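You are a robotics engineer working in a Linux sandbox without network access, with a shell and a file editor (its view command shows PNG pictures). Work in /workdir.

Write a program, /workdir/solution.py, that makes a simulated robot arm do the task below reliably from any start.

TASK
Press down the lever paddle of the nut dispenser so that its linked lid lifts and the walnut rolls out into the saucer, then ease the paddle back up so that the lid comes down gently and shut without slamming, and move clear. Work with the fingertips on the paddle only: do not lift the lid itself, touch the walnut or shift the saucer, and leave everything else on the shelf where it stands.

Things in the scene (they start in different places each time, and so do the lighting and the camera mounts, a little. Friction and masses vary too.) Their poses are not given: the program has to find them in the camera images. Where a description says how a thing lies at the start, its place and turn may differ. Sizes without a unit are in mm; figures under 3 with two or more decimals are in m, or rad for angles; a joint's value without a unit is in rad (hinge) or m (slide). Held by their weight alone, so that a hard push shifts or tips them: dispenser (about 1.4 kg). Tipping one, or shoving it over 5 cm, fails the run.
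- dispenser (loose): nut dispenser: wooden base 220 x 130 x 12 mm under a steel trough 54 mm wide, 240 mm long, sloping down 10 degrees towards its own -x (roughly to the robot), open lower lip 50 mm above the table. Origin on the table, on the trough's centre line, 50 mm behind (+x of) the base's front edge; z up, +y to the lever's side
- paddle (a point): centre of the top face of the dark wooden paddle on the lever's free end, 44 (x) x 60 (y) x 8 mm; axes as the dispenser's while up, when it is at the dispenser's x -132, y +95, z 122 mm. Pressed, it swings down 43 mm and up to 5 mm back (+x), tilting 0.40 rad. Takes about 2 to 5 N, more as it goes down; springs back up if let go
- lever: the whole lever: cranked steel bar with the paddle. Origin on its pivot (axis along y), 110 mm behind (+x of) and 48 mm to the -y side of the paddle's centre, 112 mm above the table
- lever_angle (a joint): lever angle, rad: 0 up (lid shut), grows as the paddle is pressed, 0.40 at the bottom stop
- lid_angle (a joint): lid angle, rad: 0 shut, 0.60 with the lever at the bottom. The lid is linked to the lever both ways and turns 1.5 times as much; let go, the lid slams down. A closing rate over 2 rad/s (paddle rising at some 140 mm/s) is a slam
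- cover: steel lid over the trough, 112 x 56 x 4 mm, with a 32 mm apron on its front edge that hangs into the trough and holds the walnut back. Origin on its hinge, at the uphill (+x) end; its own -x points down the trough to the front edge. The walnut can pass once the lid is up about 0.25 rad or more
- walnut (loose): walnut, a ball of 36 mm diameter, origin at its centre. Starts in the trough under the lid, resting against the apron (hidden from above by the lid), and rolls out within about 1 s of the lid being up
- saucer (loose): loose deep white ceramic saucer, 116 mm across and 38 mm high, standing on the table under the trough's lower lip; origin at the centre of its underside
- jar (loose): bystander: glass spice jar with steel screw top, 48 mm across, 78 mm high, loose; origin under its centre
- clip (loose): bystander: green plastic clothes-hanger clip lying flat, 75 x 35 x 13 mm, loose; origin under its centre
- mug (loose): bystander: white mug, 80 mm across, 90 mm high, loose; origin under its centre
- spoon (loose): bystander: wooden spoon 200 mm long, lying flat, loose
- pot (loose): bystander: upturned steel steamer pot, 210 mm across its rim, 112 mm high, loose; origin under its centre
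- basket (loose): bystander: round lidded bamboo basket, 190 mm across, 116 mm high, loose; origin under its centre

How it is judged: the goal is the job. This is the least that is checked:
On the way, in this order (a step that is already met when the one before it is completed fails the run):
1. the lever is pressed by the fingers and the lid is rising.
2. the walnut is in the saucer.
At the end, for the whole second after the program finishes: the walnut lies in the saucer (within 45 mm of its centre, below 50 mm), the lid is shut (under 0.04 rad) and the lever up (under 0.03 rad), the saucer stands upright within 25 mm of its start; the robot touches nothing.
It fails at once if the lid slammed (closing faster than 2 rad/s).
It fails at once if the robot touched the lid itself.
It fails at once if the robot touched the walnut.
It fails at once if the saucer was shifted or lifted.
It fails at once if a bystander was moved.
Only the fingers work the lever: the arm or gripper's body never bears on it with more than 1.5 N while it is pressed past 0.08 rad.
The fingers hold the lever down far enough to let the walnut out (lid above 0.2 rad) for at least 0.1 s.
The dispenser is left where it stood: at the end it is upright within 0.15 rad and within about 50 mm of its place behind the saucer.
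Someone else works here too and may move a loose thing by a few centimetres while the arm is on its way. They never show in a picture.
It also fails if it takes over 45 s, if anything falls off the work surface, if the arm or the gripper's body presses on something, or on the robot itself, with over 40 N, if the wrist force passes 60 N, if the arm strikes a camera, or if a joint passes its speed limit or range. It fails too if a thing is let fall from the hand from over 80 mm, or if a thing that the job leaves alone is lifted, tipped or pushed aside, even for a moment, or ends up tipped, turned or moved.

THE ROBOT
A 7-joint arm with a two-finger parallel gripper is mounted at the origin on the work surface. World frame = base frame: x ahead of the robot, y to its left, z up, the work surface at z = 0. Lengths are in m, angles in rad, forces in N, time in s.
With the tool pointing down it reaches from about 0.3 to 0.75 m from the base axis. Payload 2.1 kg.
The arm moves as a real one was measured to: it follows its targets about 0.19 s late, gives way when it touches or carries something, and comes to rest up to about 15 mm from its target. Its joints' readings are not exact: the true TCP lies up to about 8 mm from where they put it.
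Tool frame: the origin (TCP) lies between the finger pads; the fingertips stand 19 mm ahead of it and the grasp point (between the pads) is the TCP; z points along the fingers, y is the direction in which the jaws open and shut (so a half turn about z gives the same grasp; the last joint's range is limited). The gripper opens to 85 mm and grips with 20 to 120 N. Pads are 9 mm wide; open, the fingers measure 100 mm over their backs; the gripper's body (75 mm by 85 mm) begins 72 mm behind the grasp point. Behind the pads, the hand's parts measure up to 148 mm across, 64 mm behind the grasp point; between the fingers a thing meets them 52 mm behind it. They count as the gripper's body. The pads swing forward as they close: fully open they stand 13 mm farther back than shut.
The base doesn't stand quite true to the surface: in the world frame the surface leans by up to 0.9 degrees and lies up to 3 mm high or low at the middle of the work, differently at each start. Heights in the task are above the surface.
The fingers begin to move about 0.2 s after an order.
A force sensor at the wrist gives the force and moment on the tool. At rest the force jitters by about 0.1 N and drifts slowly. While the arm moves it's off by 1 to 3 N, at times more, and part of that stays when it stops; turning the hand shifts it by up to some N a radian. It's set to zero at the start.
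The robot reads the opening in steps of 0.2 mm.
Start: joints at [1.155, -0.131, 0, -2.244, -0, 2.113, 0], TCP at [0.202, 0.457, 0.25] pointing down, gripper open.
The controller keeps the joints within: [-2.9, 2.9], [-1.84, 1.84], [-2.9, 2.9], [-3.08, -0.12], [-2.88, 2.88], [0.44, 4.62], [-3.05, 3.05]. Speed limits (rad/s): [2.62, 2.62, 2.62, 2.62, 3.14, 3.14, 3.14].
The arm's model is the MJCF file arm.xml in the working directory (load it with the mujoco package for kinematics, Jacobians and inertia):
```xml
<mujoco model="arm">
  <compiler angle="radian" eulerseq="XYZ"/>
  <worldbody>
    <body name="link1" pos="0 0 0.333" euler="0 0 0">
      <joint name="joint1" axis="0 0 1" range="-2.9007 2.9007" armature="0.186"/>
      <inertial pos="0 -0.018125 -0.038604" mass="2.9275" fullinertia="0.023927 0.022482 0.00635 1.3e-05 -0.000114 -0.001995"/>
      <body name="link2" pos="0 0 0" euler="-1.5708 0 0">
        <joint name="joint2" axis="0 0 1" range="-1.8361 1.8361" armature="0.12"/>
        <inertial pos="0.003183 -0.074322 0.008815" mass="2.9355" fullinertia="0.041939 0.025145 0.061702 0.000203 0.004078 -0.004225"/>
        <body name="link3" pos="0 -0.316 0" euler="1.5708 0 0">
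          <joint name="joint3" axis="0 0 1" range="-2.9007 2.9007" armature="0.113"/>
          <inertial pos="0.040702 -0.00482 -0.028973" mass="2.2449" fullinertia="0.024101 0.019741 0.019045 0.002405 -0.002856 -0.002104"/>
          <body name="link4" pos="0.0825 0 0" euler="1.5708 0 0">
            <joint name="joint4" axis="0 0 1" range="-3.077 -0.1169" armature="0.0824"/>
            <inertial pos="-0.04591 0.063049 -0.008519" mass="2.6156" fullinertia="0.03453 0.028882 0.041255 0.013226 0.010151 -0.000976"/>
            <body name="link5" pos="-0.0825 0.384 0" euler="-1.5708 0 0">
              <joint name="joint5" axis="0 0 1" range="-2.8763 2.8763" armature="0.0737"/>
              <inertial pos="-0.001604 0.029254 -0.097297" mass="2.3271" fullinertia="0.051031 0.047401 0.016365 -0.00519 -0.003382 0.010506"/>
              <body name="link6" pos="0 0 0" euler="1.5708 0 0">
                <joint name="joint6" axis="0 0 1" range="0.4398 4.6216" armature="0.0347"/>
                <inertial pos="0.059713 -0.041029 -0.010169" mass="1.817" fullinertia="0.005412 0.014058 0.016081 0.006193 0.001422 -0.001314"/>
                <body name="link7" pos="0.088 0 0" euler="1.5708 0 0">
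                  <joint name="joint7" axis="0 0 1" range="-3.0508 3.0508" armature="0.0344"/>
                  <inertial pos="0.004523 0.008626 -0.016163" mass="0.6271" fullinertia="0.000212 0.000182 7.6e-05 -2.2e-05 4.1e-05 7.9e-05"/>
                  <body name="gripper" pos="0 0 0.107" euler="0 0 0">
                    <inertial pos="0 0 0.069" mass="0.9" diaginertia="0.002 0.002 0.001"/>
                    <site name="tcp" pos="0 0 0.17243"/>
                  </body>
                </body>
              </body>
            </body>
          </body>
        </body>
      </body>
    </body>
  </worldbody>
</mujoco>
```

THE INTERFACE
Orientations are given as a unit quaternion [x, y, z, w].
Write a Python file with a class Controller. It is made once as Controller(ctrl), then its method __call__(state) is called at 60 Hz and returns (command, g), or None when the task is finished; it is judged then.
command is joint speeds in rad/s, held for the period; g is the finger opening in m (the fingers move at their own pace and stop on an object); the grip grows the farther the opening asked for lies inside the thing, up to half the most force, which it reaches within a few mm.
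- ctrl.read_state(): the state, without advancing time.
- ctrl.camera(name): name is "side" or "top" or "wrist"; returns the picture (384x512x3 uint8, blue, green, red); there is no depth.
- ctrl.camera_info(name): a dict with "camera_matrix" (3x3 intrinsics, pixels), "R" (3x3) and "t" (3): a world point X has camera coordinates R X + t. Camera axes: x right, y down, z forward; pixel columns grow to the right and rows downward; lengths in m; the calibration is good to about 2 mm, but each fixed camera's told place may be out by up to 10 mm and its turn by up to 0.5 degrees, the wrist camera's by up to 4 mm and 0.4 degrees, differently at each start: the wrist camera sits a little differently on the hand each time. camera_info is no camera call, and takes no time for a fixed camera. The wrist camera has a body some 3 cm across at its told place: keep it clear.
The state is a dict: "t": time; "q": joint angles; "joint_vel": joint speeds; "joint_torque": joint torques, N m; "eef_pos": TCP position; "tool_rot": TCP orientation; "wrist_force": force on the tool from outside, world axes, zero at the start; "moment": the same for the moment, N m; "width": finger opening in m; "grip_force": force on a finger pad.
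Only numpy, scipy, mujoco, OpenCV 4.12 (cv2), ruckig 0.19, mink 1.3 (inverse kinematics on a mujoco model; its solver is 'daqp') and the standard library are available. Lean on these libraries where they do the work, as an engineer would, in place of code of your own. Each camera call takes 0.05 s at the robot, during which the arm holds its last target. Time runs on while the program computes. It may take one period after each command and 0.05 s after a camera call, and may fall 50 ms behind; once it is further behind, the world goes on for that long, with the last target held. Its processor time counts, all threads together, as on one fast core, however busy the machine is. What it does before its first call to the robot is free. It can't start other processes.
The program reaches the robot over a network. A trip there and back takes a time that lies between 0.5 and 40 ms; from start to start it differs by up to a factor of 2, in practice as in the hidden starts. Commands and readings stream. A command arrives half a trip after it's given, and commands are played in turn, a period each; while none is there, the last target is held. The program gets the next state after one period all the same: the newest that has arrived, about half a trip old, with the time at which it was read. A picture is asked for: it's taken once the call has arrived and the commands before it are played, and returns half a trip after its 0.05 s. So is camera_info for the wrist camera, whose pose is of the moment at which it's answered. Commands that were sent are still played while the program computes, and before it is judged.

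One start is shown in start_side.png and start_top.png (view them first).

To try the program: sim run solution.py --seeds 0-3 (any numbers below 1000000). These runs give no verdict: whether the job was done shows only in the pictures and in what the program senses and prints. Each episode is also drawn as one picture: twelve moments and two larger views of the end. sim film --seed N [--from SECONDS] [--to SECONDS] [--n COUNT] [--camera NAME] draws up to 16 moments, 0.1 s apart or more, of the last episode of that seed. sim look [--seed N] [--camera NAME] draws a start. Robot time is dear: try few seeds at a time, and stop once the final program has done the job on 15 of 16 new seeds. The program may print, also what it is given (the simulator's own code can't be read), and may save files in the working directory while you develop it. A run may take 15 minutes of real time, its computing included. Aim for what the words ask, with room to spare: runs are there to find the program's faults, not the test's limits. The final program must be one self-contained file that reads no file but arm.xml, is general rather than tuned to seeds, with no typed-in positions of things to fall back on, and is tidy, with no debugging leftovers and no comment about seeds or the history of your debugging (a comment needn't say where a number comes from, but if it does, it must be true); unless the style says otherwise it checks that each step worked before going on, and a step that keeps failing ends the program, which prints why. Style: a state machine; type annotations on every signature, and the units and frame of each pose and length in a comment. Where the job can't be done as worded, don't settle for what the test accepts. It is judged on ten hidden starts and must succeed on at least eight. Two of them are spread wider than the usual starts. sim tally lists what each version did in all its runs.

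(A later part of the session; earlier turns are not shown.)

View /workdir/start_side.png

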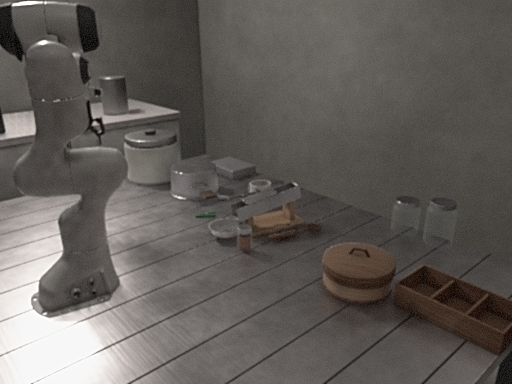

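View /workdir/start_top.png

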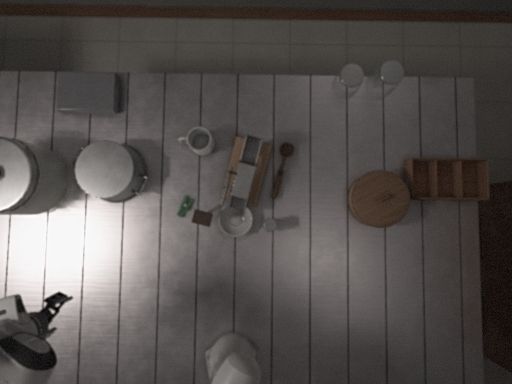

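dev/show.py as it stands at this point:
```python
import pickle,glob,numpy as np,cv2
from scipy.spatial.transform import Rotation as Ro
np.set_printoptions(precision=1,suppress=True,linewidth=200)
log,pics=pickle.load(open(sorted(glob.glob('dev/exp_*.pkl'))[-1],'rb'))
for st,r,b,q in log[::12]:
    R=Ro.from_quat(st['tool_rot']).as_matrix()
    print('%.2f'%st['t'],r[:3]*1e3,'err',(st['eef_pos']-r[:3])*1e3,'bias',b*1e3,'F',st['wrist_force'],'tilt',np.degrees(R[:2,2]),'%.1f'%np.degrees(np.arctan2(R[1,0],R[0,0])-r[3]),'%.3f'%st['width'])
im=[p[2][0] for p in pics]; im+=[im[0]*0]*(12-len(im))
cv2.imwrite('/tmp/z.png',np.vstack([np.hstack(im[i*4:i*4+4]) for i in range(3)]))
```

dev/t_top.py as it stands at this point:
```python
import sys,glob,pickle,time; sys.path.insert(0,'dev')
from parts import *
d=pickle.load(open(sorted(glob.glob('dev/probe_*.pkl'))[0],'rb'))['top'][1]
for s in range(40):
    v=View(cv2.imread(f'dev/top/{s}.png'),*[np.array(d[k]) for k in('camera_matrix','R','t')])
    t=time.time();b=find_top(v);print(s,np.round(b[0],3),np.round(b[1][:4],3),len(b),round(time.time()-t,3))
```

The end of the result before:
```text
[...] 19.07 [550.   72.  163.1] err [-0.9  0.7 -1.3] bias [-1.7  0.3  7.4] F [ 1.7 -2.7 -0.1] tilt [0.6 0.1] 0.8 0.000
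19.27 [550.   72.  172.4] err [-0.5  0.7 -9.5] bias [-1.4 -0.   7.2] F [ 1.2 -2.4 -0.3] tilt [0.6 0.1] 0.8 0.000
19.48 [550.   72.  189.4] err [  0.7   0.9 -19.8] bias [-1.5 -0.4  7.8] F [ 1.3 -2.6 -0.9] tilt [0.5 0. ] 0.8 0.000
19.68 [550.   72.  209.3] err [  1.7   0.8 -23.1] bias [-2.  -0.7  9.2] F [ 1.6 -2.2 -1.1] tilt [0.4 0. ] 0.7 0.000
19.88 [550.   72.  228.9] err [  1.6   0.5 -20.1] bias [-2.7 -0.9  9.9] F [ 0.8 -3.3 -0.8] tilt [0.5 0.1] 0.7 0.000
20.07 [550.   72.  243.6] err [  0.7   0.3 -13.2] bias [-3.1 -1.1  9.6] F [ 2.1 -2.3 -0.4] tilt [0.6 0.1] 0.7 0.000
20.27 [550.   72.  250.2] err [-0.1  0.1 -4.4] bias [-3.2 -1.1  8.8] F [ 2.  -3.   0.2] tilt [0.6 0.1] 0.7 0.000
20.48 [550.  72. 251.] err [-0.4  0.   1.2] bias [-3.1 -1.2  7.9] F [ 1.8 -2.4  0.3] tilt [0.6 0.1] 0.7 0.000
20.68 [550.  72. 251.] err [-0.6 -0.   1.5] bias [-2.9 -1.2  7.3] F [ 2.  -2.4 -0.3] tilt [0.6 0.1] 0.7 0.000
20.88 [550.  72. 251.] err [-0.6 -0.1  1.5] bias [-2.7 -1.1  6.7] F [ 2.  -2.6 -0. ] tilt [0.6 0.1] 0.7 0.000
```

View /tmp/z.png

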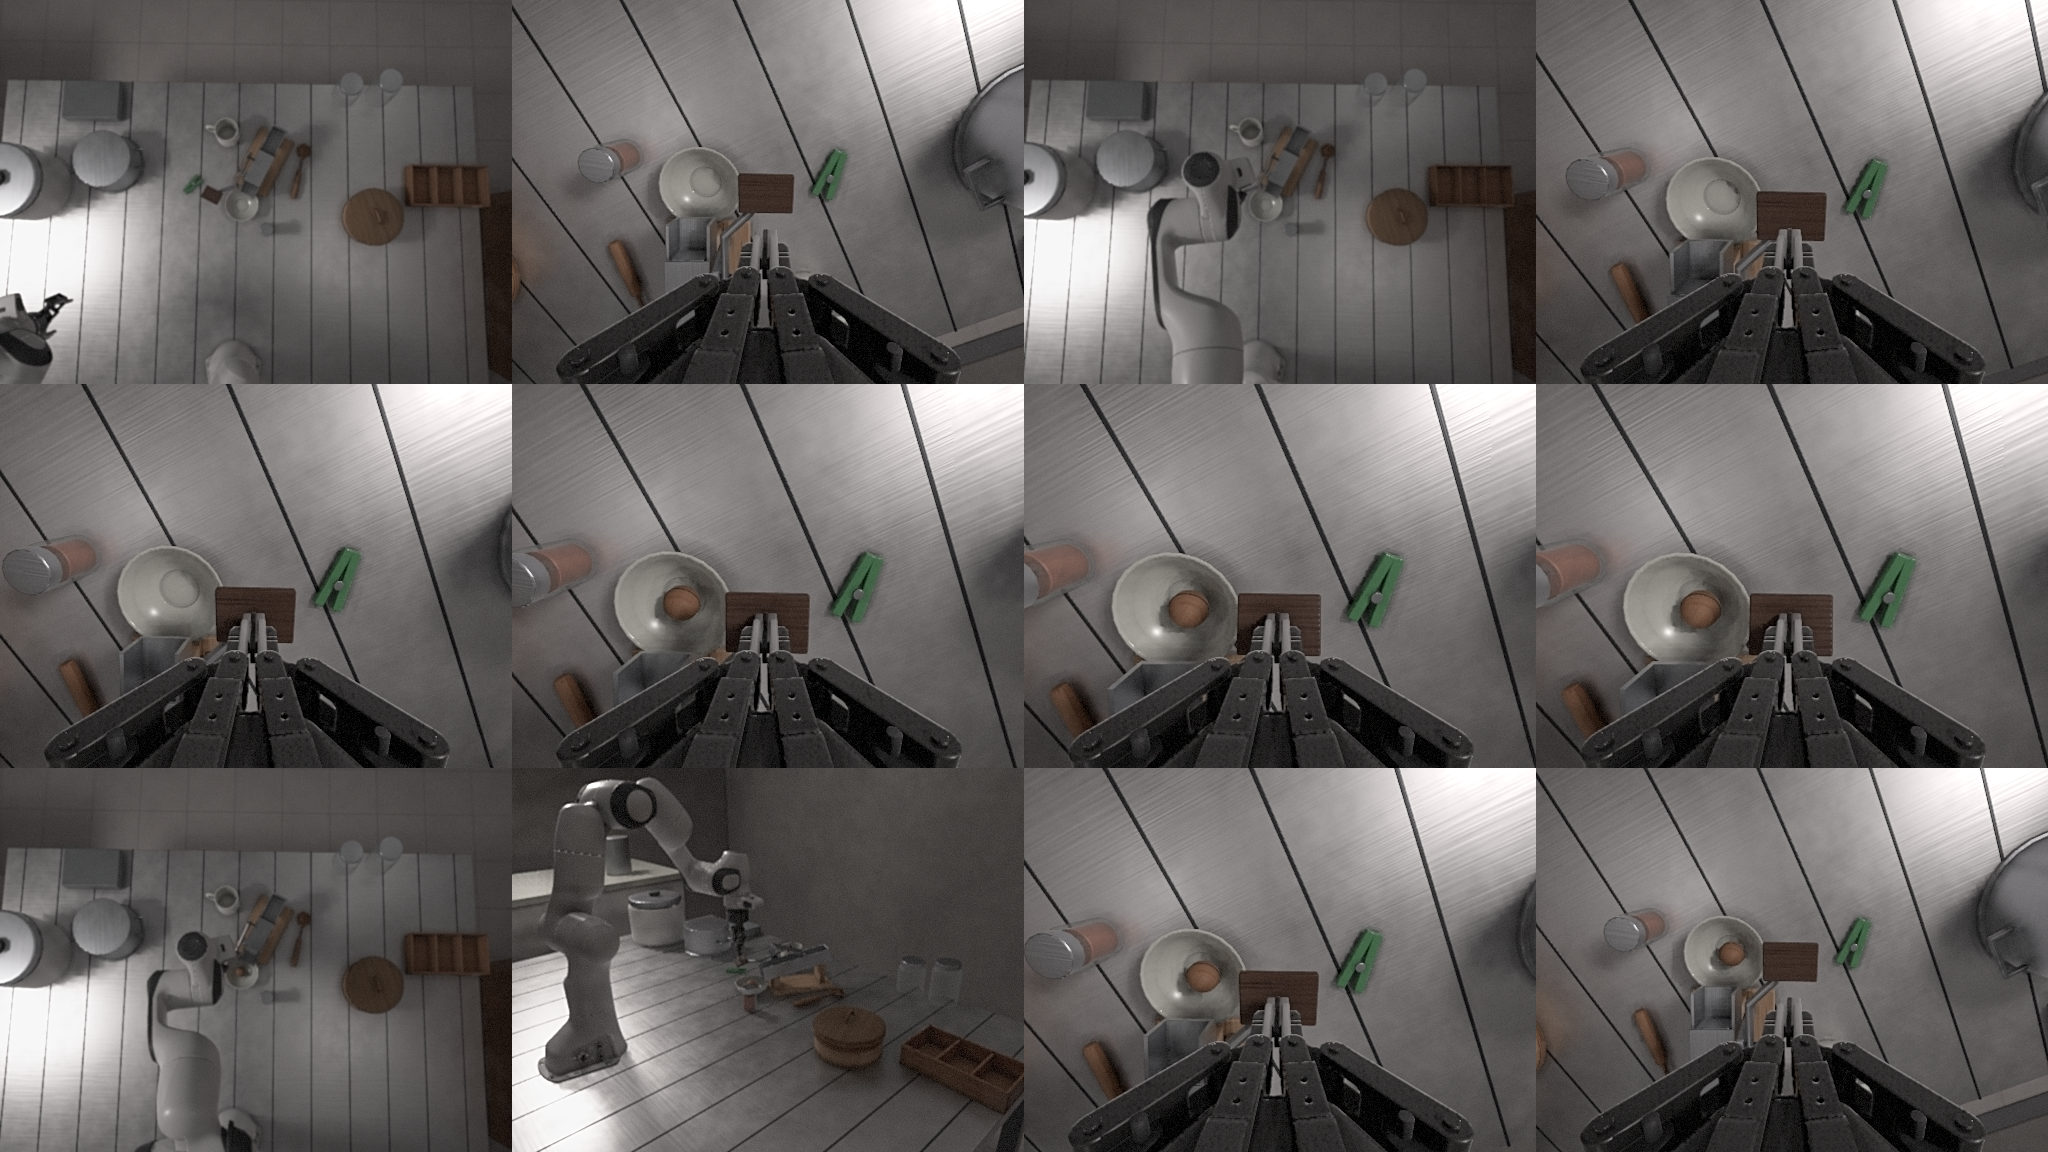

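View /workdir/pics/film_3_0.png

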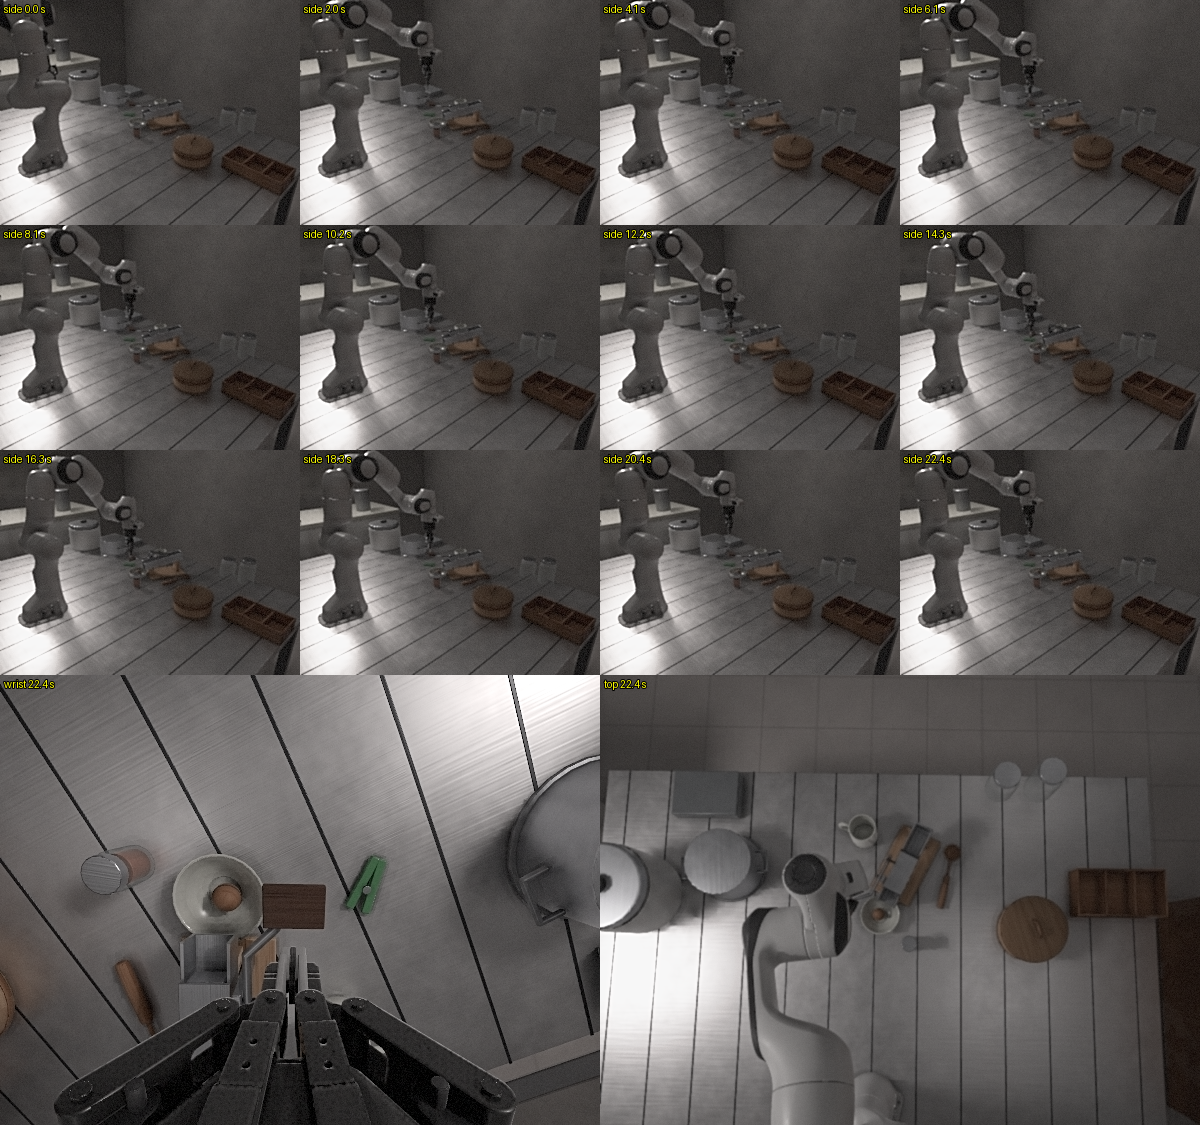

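```bash
cd /workdir; cat > solution.py <<'E'
"""Work the nut dispenser's paddle with the shut fingertips, then ease it back up.

The top camera finds the dispenser. The wrist camera then fits the paddle's outline, which
gives its place relative to the hand and, while it is pressed, the lever's angle.

Lengths are in m, angles in rad, forces in N and times in s unless marked px. Frames:
  world   the robot's base frame, as the joint readings give it; z up.
  paddle  origin at the centre of the raised paddle's top face, axes as the dispenser's
          (+x up the trough, +y to the lever's side, z up).
"""

from __future__ import annotations

from collections import Counter, deque
from collections.abc import Callable, Generator
from dataclasses import dataclass, replace
from enum import Enum, auto
from itertools import product
from typing import Any

import cv2
import mink
import mujoco
import numpy as np
from ruckig import InputParameter, OutputParameter, Result, Ruckig
from scipy.optimize import least_squares
from scipy.spatial.transform import Rotation

Array = np.ndarray
Reading = dict[str, Any]

# The dispenser and the things with it.
PADDLE_HEIGHT = 0.122  # m, raised top face above the table
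PIVOT = np.array([0.110, -0.048, -0.010])  # m, paddle frame
PADDLE_CORNERS = np.array(list(product((-0.022, 0.022), (-0.030, 0.030), (0.0, -0.008))))  # m, paddle frame
TROUGH_Y = -0.095  # m, paddle frame: the trough's centre line
BASE_X = (0.082, 0.302)  # m, paddle frame: front and back edge of the wooden base
BASE_HALF_WIDTH = 0.065  # m
BASE_Z = 0.012 - PADDLE_HEIGHT  # m, paddle frame: top of the base
SAUCER_RADIUS = 0.058  # m
SAUCER_RIM_Z = 0.038 - PADDLE_HEIGHT  # m, paddle frame
WALNUT_RADIUS = 0.018  # m
WALNUT_Z = 0.024 - PADDLE_HEIGHT  # m, paddle frame: about the walnut's centre when in the saucer

# The robot.
PERIOD = 1 / 60  # s
SERVO_LAG = 0.21  # s from a target being sent to the readings following it
FINGERTIP = 0.019  # m, fingertips ahead of the TCP
SHUT = 0.0  # m, finger opening

# The plan.
HOVER_GAP = 0.110  # m, fingertips above the paddle for the first look and at the end
POISE_GAP = 0.016  # m, fingertips above the paddle for the last look before pressing
AIM_TOLERANCE = 0.005  # m, horizontal, fingertips from the paddle's centre
PRESS_ANGLE = 0.29  # rad, lever: the walnut passes from about 0.17, the stop is at 0.40
DEEP_ANGLE = 0.35  # rad, lever: tried if the walnut does not come
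OPEN_ANGLE = 0.24  # rad, lever: the least that counts as pressed
UP_ANGLE = 0.03  # rad, lever: the most that counts as up
PRESS_FORCE_LIMIT = 8.0  # N, upward on the tool; the paddle takes about 2 to 5
TRAVEL_SPEED = 0.25  # m/s
APPROACH_SPEED = 0.08  # m/s
PRESS_SPEED = 0.025  # m/s
EASE_SPEED = 0.020  # m/s; the lid slams from about 0.14
WALNUT_WAIT = 3.0  # s, at each depth
LAST_START = 31.0  # s: later than this, a new approach would not end in the time allowed
MAX_VISITS = 4  # entries into any one state


# ---------------------------------------------------------------- geometry


def turn(axis: str, angle: float) -> Array:
    """Rotation matrix for `angle` (rad) about `axis`."""
    return Rotation.from_euler(axis, angle).as_matrix()


def grid(xs: Array | tuple[float, ...], ys: Array | tuple[float, ...], z: float) -> Array:
    """Points (len(xs), len(ys), 3) on a level plane, in the frame and unit of the arguments."""
    x, y = np.meshgrid(xs, ys, indexing="ij")
    return np.stack([x, y, np.full_like(x, z)], axis=-1)


def spokes(count: int) -> Array:
    """Level unit vectors (count, 3), evenly spread round a circle."""
    angles = np.linspace(0, 2 * np.pi, count, endpoint=False)
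    return np.column_stack([np.cos(angles), np.sin(angles), np.zeros(count)])


@dataclass(frozen=True)
class Paddle:
    """Where the paddle frame is, and how far the lever is pressed."""

    centre: Array  # m, world: origin of the paddle frame
    yaw: float  # rad, of the paddle frame about world z
    angle: float = 0.0  # rad, lever

    def to_world(self, points: Array) -> Array:
        """Points fixed to the dispenser (m, paddle frame) -> m, world."""
        return points @ turn("z", self.yaw).T + self.centre

    def swung(self, points: Array) -> Array:
        """Points fixed to the lever (m, paddle frame with the lever up) -> m, world."""
        return self.to_world((points - PIVOT) @ turn("y", -self.angle).T + PIVOT)

    def tcp_above(self, gap: float) -> Array:
        """TCP (m, world) with the fingertips `gap` (m) above the raised paddle's centre."""
        return self.centre + [0.0, 0.0, FINGERTIP + gap]

    def tcp_pressing(self, angle: float) -> Array:
        """TCP (m, world) with the fingertips holding the lever at `angle` (rad)."""
        return replace(self, angle=angle).swung(np.zeros(3)) + [0.0, 0.0, FINGERTIP]


# ---------------------------------------------------------------- vision


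class View:
    """One picture with its calibration, as two maps that depend little on the lighting."""

    def __init__(self, picture: Array, info: dict[str, Any]) -> None:
        self.intrinsics = np.asarray(info["camera_matrix"])  # px
        self.rotation = np.asarray(info["R"])  # world -> camera
        self.translation = np.asarray(info["t"])  # m, camera frame
        blue, green, red = cv2.split(np.log(cv2.GaussianBlur(picture.astype(np.float32), (0, 0), 0.8) + 8))
        self.lightness = (blue + green + red) / 3
        # Wood and walnut are warm (red); the table, steel, saucer and robot are near zero.
        self.warmth = red - (blue + green) / 2
        self.warmth -= np.median(self.warmth)

    def project(self, points: Array) -> Array:
        """Points (..., 3; m, world) -> (..., 2; px)."""
        rays = (points @ self.rotation.T + self.translation) @ self.intrinsics.T
        return rays[..., :2] / rays[..., 2:]

    def read(self, layer: Array, points: Array) -> Array:
        """Values of a picture-sized map at points (rows, columns, 3; m, world)."""
        return sample(layer, self.project(points))


def sample(layer: Array, pixels: Array) -> Array:
    """Values of a map at positions (rows, columns, 2; px)."""
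    return cv2.remap(layer, pixels.astype(np.float32), None, cv2.INTER_LINEAR, borderMode=cv2.BORDER_REPLICATE)


def warm_spots(view: View, plane: Array) -> list[Array]:
    """Centres (m, world) of paddle-sized warm patches on a plane of points 4 mm apart, clearest first."""
    plan = view.read(np.clip(view.warmth, 0, 0.3), plane)
    surround = (cv2.blur(plan, (25, 25)) * 25**2 - cv2.blur(plan, (17, 17)) * 17**2) / (25**2 - 17**2)
    contrast = cv2.GaussianBlur(cv2.blur(plan, (11, 11)) - surround, (0, 0), 1.0)
    peaks = (contrast == cv2.dilate(contrast, np.ones((9, 9)))) & (contrast > 0.02)
    return list(plane[peaks][np.argsort(-contrast[peaks])])


def find_dispenser(view: View) -> Paddle | None:
    """Rough pose from the top camera: a warm patch with the base's two warm strips behind it."""
    along = np.linspace(BASE_X[0] + 0.01, BASE_X[1] - 0.01, 12)  # m, paddle frame, as are all the regions
    across_x, across_y = np.linspace(-0.015, 0.015, 4), np.linspace(-0.022, 0.022, 5)
    strip = BASE_HALF_WIDTH - np.array([0.007, 0.018])
    face = grid(across_x, across_y, 0.0)
    around = [grid((x,), across_y, 0.0) for x in (-0.033, 0.033)] + [grid(across_x, (y,), 0.0) for y in (-0.041, 0.041)]
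    strips = [grid(along, TROUGH_Y + side * strip, BASE_Z) for side in (-1, 1)]
    beside = [grid(along, (TROUGH_Y + side * (BASE_HALF_WIDTH + 0.013),), BASE_Z) for side in (-1, 1)]
    trough = grid(along, (TROUGH_Y,), 0.0)

    yaws = np.radians(np.arange(-90.0, 91.0, 2.0))
    turns = np.array([turn("z", yaw) for yaw in yaws])
    warmth = np.clip(view.warmth, 0, 0.3)

    def mean_warmth(regions: list[Array], centre: Array) -> Array:
        """Mean over each region (m, paddle frame) placed at `centre` (m, world): (region, yaw)."""
        placed = [region.reshape(-1, 3) @ turns.transpose(0, 2, 1) + centre for region in regions]
        return np.array([view.read(warmth, points).mean(axis=1) for points in placed])

    best, best_score = None, 0.04
    in_reach = grid(np.arange(0.25, 0.80, 0.004), np.arange(-0.55, 0.55, 0.004), PADDLE_HEIGHT)  # m, world
    for centre in warm_spots(view, in_reach):
        paddle = mean_warmth([face], centre)[0] - mean_warmth(around, centre).max(axis=0)
        base = (
            mean_warmth(strips, centre).mean(axis=0)
            - (mean_warmth(beside, centre).mean(axis=0) + mean_warmth([trough], centre)[0]) / 2
        )
        score = np.sqrt(paddle.clip(min=0) * base.clip(min=0))
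        if score.max() > best_score:
            best, best_score = Paddle(centre, float(yaws[score.argmax()])), score.max()
    return best


def find_edges(view: View, paddle: Paddle, reach: int) -> tuple[Array, Array, Array, int]:
    """Look for the paddle's outline within `reach` (px) of where `paddle` puts it.

    Returns the outline points that have an edge near them (m, paddle frame), those edges (px),
    their outward normals, and the number of points tried.
    """
    corners = view.project(paddle.swung(PADDLE_CORNERS))
    hull = cv2.convexHull(corners.astype(np.float32), returnPoints=False).ravel()
    points, normals = [], []
    for i, j in zip(hull, np.roll(hull, -1)):
        if PADDLE_CORNERS[i, 2] == PADDLE_CORNERS[j, 2]:  # not one of the short upright edges
            run = corners[j] - corners[i]
            for share in np.linspace(0.12, 0.88, 16):
                points.append(PADDLE_CORNERS[i] + share * (PADDLE_CORNERS[j] - PADDLE_CORNERS[i]))
                normals.append(np.array([run[1], -run[0]]) / np.linalg.norm(run))
    points, normals = np.array(points), np.array(normals)

    step = 0.25  # px
    offsets = np.arange(-reach, reach + step, step)
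    lines = view.project(paddle.swung(points))[:, None] + offsets[:, None] * normals[:, None]
    out = normals[:, None]
    # The paddle is warmer than what lies round it, and mostly darker. The fingers in front are not warm.
    likeness = 3 * view.warmth - view.lightness
    drop = sample(likeness, lines - out) - sample(likeness, lines + out)
    drop[sample(view.warmth, lines - 2.5 * out) - sample(view.warmth, lines + 2.5 * out) < 0.05] = 0
    found = drop.max(axis=1) > 0.15
    edges = lines[np.arange(len(lines)), drop.argmax(axis=1)]
    return points[found], edges[found], normals[found], len(points)


def fit_paddle(view: View, guess: Paddle, free_lever: bool) -> Paddle | None:
    """Fit the paddle's outline in a wrist picture; None if the outline is not there.

    Place and yaw are fitted, and with them either the lever's angle or the raised paddle's height.
    """

    def pose(values: Array) -> Paddle:
        """x, y (m, world), yaw (rad), then the lever's angle (rad) or z (m, world)."""
        x, y, yaw, last = values
        if free_lever:
            return Paddle(np.array([x, y, guess.centre[2]]), yaw, last)
        return Paddle(np.array([x, y, last]), yaw)

    def misses(values: Array, points: Array, edges: Array, normals: Array) -> Array:
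        """Distances (px) from the outline to the edges."""
        return np.sum((view.project(pose(values).swung(points)) - edges) * normals, axis=1)

    values = np.array([*guess.centre[:2], guess.yaw, guess.angle if free_lever else guess.centre[2]])
    for reach in (14, 8, 4, 3):
        *matches, tried = find_edges(view, pose(values), reach)
        if len(matches[0]) < 0.3 * tried:
            return None
        fit = least_squares(misses, values, args=matches, loss="soft_l1", f_scale=0.5, x_scale="jac", max_nfev=20)
        values = fit.x
    return pose(values) if np.sum(np.abs(fit.fun) < 1.2) > 0.55 * tried else None


def find_paddle(view: View, expected: Paddle) -> Paddle | None:
    """The raised paddle in a wrist picture, allowing for its having been moved by some centimetres."""
    span = np.arange(-0.12, 0.12, 0.004)  # m, paddle frame
    for centre in warm_spots(view, expected.to_world(grid(span, span, 0.0)))[:3]:
        paddle = fit_paddle(view, Paddle(centre, expected.yaw), free_lever=False)
        if paddle and abs(paddle.centre[2] - PADDLE_HEIGHT) < 0.03 and abs(paddle.yaw - expected.yaw) < 0.6:
            return paddle
    return None


def find_saucer(view: View, paddle: Paddle) -> Array:
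    """Centre (m, paddle frame) of the clearest saucer-sized rim in front of the dispenser."""
    span = np.arange(-0.05, 0.05, 0.002)  # m, about a saucer that touches the base
    centres = grid(BASE_X[0] - SAUCER_RADIUS + span, TROUGH_Y + span, SAUCER_RIM_Z).reshape(-1, 3)
    inside, outside = (
        view.read(view.lightness, paddle.to_world(centres[:, None] + radius * spokes(48)))
        for radius in (SAUCER_RADIUS - 0.002, SAUCER_RADIUS + 0.002)
    )
    return centres[np.abs(inside - outside).clip(max=0.2).mean(axis=1).argmax()]


def walnut_in_saucer(view: View, paddle: Paddle) -> bool:
    """Whether a wrist picture shows a warm, walnut-sized disc well inside the saucer."""
    warmth = view.warmth.copy()
    outline = cv2.convexHull(view.project(paddle.swung(1.15 * PADDLE_CORNERS)).astype(np.int32))
    cv2.fillConvexPoly(warmth, outline, 0.0)
    saucer = find_saucer(view, paddle)
    span = np.arange(-0.036, 0.037, 0.003)  # m, from the saucer's centre
    offsets = grid(span, span, WALNUT_Z - SAUCER_RIM_Z).reshape(-1, 3)
    centres = saucer + offsets[np.linalg.norm(offsets[:, :2], axis=1) <= span[-1]]
    inside, outside = (
        np.median(view.read(warmth, paddle.to_world(centres[:, None] + share * WALNUT_RADIUS * spokes(16))), axis=1)
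        for share in (0.6, 1.5)
    )
    return bool((inside - outside).max() > 0.12)


# ---------------------------------------------------------------- motion


class Arm:
    """Moves the downward-pointing tool on smooth straight lines, and trims off the arm's sag and friction."""

    def __init__(self) -> None:
        model = mujoco.MjModel.from_xml_path("arm.xml")
        self.joints = mink.Configuration(model)  # the joint targets sent so far
        self.tool_task = mink.FrameTask("tcp", "site", position_cost=1.0, orientation_cost=0.5, lm_damping=1e-3)
        self.elbow_task = mink.PostureTask(model, cost=0.02 * np.eye(7)[2])
        speeds = {model.joint(i).name: 1.5 for i in range(model.njnt)}  # rad/s
        self.limits = [mink.ConfigurationLimit(model), mink.VelocityLimit(model, speeds)]
        self.planner = Ruckig(4, PERIOD)  # TCP x, y, z (m, world) and the yaw of the tool's x axis (rad)
        self.request, self.plan = InputParameter(4), OutputParameter(4)
        self.planned: deque[Array] = deque(maxlen=round(SERVO_LAG / PERIOD))  # m, world: latest planned TCPs
        self.trim = np.zeros(3)  # m, world: added to the planned TCP
        self.trim_sideways = True
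        self.arrived = True

    def start(self, reading: Reading) -> tuple[Array, float]:
        """Take over the arm at rest. Returns its TCP (m, world) and yaw (rad)."""
        self.joints.update(reading["q"])
        self.elbow_task.set_target(reading["q"])
        x_axis = Rotation.from_quat(reading["tool_rot"]).apply([1.0, 0.0, 0.0])
        tcp, yaw = np.array(reading["eef_pos"]), float(np.arctan2(x_axis[1], x_axis[0]))
        self.request.current_position = [*tcp, yaw]
        self.planned.extend([tcp] * self.planned.maxlen)
        self.aim(tcp, yaw, APPROACH_SPEED)
        return tcp, yaw

    def aim(self, tcp: Array, yaw: float, speed: float, touching: bool = False) -> None:
        """Head for `tcp` (m, world) and `yaw` (rad) at `speed` (m/s).

        While `touching`, only the height is trimmed, so that no side force builds up.
        """
        acceleration = max(2 * speed, 0.15)  # m/s^2
        self.request.target_position = [*tcp, yaw]
        self.request.max_velocity = [speed] * 3 + [1.0]
        self.request.max_acceleration = [acceleration] * 3 + [2.0]
        self.request.max_jerk = [6 * acceleration] * 3 + [12.0]
        self.trim_sideways = not touching
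        self.arrived = False

    def step(self, reading: Reading) -> Array:
        """Joint speeds (rad/s) for the next period."""
        self.arrived = self.planner.update(self.request, self.plan) == Result.Finished
        self.plan.pass_to_input(self.request)
        *tcp, yaw = self.plan.new_position
        self.planned.append(np.array(tcp))

        if np.linalg.norm(self.planned[-1] - self.planned[0]) < 1.2 * APPROACH_SPEED * SERVO_LAG:
            error = self.planned[0] - reading["eef_pos"]  # m, world
            error -= error.clip(-0.0007, 0.0007)  # a dead band, or it would hunt against the friction
            error[:2] *= self.trim_sideways
            self.trim = (self.trim + 2.0 * PERIOD * error).clip(-0.025, 0.025)

        pointing_down = mink.SO3.from_matrix(turn("z", yaw) @ turn("x", np.pi))
        self.tool_task.set_target(mink.SE3.from_rotation_and_translation(pointing_down, self.planned[-1] + self.trim))
        tasks = [self.tool_task, self.elbow_task]
        speeds = mink.solve_ik(self.joints, tasks, PERIOD, "daqp", damping=1e-6, limits=self.limits)
        self.joints.integrate_inplace(speeds, PERIOD)
        return speeds


# ---------------------------------------------------------------- the state machine


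class State(Enum):
    SURVEY = auto()  # find the dispenser from above, the arm out of the way
    HOVER = auto()  # go well above the paddle and find it with the wrist camera
    POISE = auto()  # go just above the paddle and confirm that it is under the fingertips
    PRESS = auto()  # push the lever down and measure its angle
    HOLD = auto()  # wait for the walnut
    EASE_UP = auto()  # let the lever rise slowly and see that it is up
    CLEAR = auto()  # move away and check the result
    DONE = auto()


Step = Generator[None, None, State]  # yields once a period, returns the next state


class Controller:
    """Runs the states in turn. After a failure it still eases the lever up and moves clear."""

    def __init__(self, ctrl: Any) -> None:
        cv2.setNumThreads(1)
        self.ctrl = ctrl
        self.arm = Arm()
        self.reading: Reading = {}
        self.recent: deque[Reading] = deque(maxlen=10)
        self.home: tuple[Array, float] = (np.zeros(3), 0.0)  # TCP (m, world) and yaw (rad) at the start
        self.paddle: Paddle | None = None
        self.free_force = 0.0  # N, world z: the sensor's reading with nothing touched
        self.wanted_angle = PRESS_ANGLE  # rad, lever
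        self.shortfall = 0.0  # rad, lever: how far the measured angle has lagged the one pressed for
        self.touching = False  # whether the fingertips may be on the paddle
        self.failure: str | None = None
        self.machine = self.run()

    def __call__(self, state: Reading) -> tuple[Array, float] | None:
        self.reading = state
        self.recent.append(state)
        try:
            next(self.machine)
        except StopIteration:
            return None
        return self.arm.step(state), SHUT

    def run(self) -> Generator[None, None, None]:
        steps: dict[State, Callable[[], Step]] = {
            State.SURVEY: self.survey,
            State.HOVER: self.hover,
            State.POISE: self.poise,
            State.PRESS: self.press,
            State.HOLD: self.hold,
            State.EASE_UP: self.ease_up,
            State.CLEAR: self.clear,
        }
        self.home = self.arm.start(self.reading)
        visits: Counter[State] = Counter()
        state, trouble = State.SURVEY, ""
        while state is not State.DONE:
            visits[state] += 1
            approaching = state in (State.SURVEY, State.HOVER, State.POISE)
            if visits[state] > MAX_VISITS:
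                state = self.give_up(f"{state.name} kept failing")
            elif approaching and self.reading["t"] > LAST_START:
                state = self.give_up(f"no time left for {state.name}")
            else:
                state = yield from steps[state]()
        print(f"FAILED: {self.failure}" if self.failure else "Done: walnut in the saucer, lever up, hand clear.")

    def survey(self) -> Step:
        yield from self.move(*self.home, TRAVEL_SPEED)
        self.paddle = find_dispenser(self.look("top"))
        if self.paddle is None:
            return self.retry(State.SURVEY, "the top camera shows no dispenser")
        return State.HOVER

    def hover(self) -> Step:
        yield from self.move(self.paddle.tcp_above(HOVER_GAP), self.paddle.yaw, TRAVEL_SPEED)
        seen = find_paddle(self.look("wrist"), self.paddle)
        if seen is None:
            return self.retry(State.SURVEY, "the wrist camera shows no paddle")
        self.paddle = seen
        if self.aim_error() > 0.025:
            return self.retry(State.HOVER, "the paddle is not where it was")
        return State.POISE

    def poise(self) -> Step:
        yield from self.move(self.paddle.tcp_above(POISE_GAP), self.paddle.yaw, APPROACH_SPEED)
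        seen = find_paddle(self.look("wrist"), self.paddle)
        if seen is None:
            return self.retry(State.HOVER, "the paddle was lost from view")
        self.paddle = seen
        if self.aim_error() > AIM_TOLERANCE:
            return self.retry(State.POISE, "the fingertips are off the paddle's centre")
        self.free_force = self.upward_force()
        self.shortfall = 0.0
        return State.PRESS

    def press(self) -> Step:
        self.touching = True
        target = self.paddle.tcp_pressing(self.wanted_angle + self.shortfall)
        if not (yield from self.move(target, self.paddle.yaw, PRESS_SPEED, guarded=True)):
            print("The paddle resists: pressing no further.")
            return State.HOLD
        angle = self.lever_angle(self.wanted_angle)
        if angle is None:
            print("The pressed paddle cannot be made out: going by the walnut.")
            return State.HOLD
        if angle < OPEN_ANGLE / 2:
            return self.retry(State.EASE_UP, "the lever did not go down with the fingers")
        if angle < OPEN_ANGLE:
            self.shortfall += self.wanted_angle - angle
            return self.retry(State.PRESS, f"the lever is only at {angle:.2f} rad")
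        return State.HOLD

    def hold(self) -> Step:
        raise NotImplementedError
E
cat > dev/t_w.py <<'E'
import sys,glob,pickle,time; sys.path.insert(0,'.')
from solution import *
import solution as S
np.set_printoptions(precision=4,suppress=True)
log,pics=pickle.load(open(sorted(glob.glob('dev/exp_*.pkl'))[-1],'rb'))
V=lambda v:View(v[0],dict(camera_matrix=v[1],R=v[2],t=v[3]))
t=time.time();p=find_dispenser(V(pics[0][2]));print(p,time.time()-t)
for n,tag,v,st in pics:
    if n!='wrist':continue
    t=time.time();v=V(v)
    if isinstance(tag,float) and tag<0:
        q=fit_paddle(v,replace(p,angle=.29),True)
    else: q=p=find_paddle(v,p)
    print(tag,q,st['eef_pos'],find_saucer(v,q),walnut_in_saucer(v,q),round(time.time()-t,3))
d=pickle.load(open(sorted(glob.glob('dev/probe_*.pkl'))[0],'rb'))['top'][1]
for s in range(40):
    p=find_dispenser(View(cv2.imread(f'dev/top/{s}.png'),d)); print(s,p and (p.centre[:2],round(p.yaw,2)),end='; ')
E
python dev/t_w.py
```

```text
Paddle(centre=array([0.554, 0.074, 0.122]), yaw=-0.4537856055185257, angle=0.0) 0.018544912338256836
hover Paddle(centre=array([0.5616, 0.0663, 0.1213]), yaw=np.float64(-0.42149197051177656), angle=0.0) [0.5502 0.0719 0.2508] [ 0.024 -0.095 -0.084] False 0.045
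0.05 Paddle(centre=array([0.5604, 0.0682, 0.1247]), yaw=np.float64(-0.41816729468330605), angle=0.0) [0.5502 0.072  0.19  ] [ 0.018 -0.093 -0.084] False 0.041
0.02 Paddle(centre=array([0.5603, 0.069 , 0.1255]), yaw=np.float64(-0.4251331454760092), angle=0.0) [0.55   0.072  0.1595] [ 0.022 -0.095 -0.084] False 0.041
-0.01 Paddle(centre=array([0.56  , 0.0699, 0.1255]), yaw=np.float64(-0.418629079659228), angle=np.float64(0.15403461612122532)) [0.5499 0.0724 0.1306] [ 0.022 -0.095 -0.084] True 0.042
-0.03 Paddle(centre=array([0.5595, 0.0704, 0.1255]), yaw=np.float64(-0.4246171523459162), angle=np.float64(0.3331223442034928)) [0.5523 0.0716 0.1101] [ 0.024 -0.095 -0.084] True 0.039
-0.03 Paddle(centre=array([0.5595, 0.0704, 0.1255]), yaw=np.float64(-0.4215506149485585), angle=np.float64(0.33464862715692345)) [0.5522 0.0716 0.1095] [ 0.024 -0.095 -0.084] True 0.04
up Paddle(centre=array([0.5604, 0.0691, 0.1256]), yaw=np.float64(-0.41556487253301916), angle=0.0) [0.549  0.0727 0.1618] [ 0.018 -0.093 -0.084] True 0.041
end Paddle(centre=array([0.5614, 0.0663, 0.1221]), yaw=np.float64(-0.416275454240941), angle=0.0) [0.5494 0.0719 0.2525] [ 0.024 -0.095 -0.084] True 0.038
0 (array([0.55 , 0.066]), -0.42); 1 (array([0.51, 0.19]), 0.0); 2 (array([0.542, 0.07 ]), -0.31); 3 (array([0.486, 0.026]), -0.21); 4 (array([0.482, 0.102]), 0.07); 5 (array([0.494, 0.07 ]), 0.07); 6 (array([0.49 , 0.154]), -0.28); 7 (array([0.45, 0.05]), 0.03); 8 (array([0.482, 0.122]), 0.52); 9 (array([ 0.49, -0.03]), 0.14); 10 (array([ 0.51 , -0.006]), -0.28); 11 (array([0.478, 0.038]), -0.38); 12 (array([0.57 , 0.154]), -0.35); 13 (array([0.506, 0.114]), -0.1); 14 (array([0.438, 0.006]), 0.52); 15 (array([0.522, 0.142]), -0.31); 16 (array([0.398, 0.122]), 0.0); 17 (array([ 0.486, -0.046]), -0.03); 18 (array([0.462, 0.086]), -0.1); 19 (array([0.562, 0.198]), -0.49); 20 (array([0.53 , 0.086]), -0.14); 21 (array([0.594, 0.034]), -0.66); 22 (array([0.542, 0.054]), -0.17); 23 (array([0.574, 0.154]), -0.49);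 24 (array([0.422, 0.082]), 0.17); 25 (array([ 0.478, -0.11 ]), 0.21); 26 (array([ 0.514, -0.034]), -0.24); 27 (array([0.554, 0.058]), -0.21); 28 (array([0.47 , 0.118]), 0.1); 29 (array([0.454, 0.094]), -0.42); 30 (array([0.41, 0.11]), 0.1); 31 (array([0.434, 0.002]), 0.42); 32 (array([0.454, 0.102]), -0.24); 33 (array([0.458, 0.158]), 0.07); 34 (array([0.486, 0.07 ]), -0.35); 35 (array([0.462, 0.074]), 0.35); 36 (array([0.506, 0.026]), -0.42); 37 (array([0.402, 0.126]), 0.28); 38 (array([0.506, 0.102]), 0.03); 39 (array([0.406, 0.07 ]), 0.31);
```

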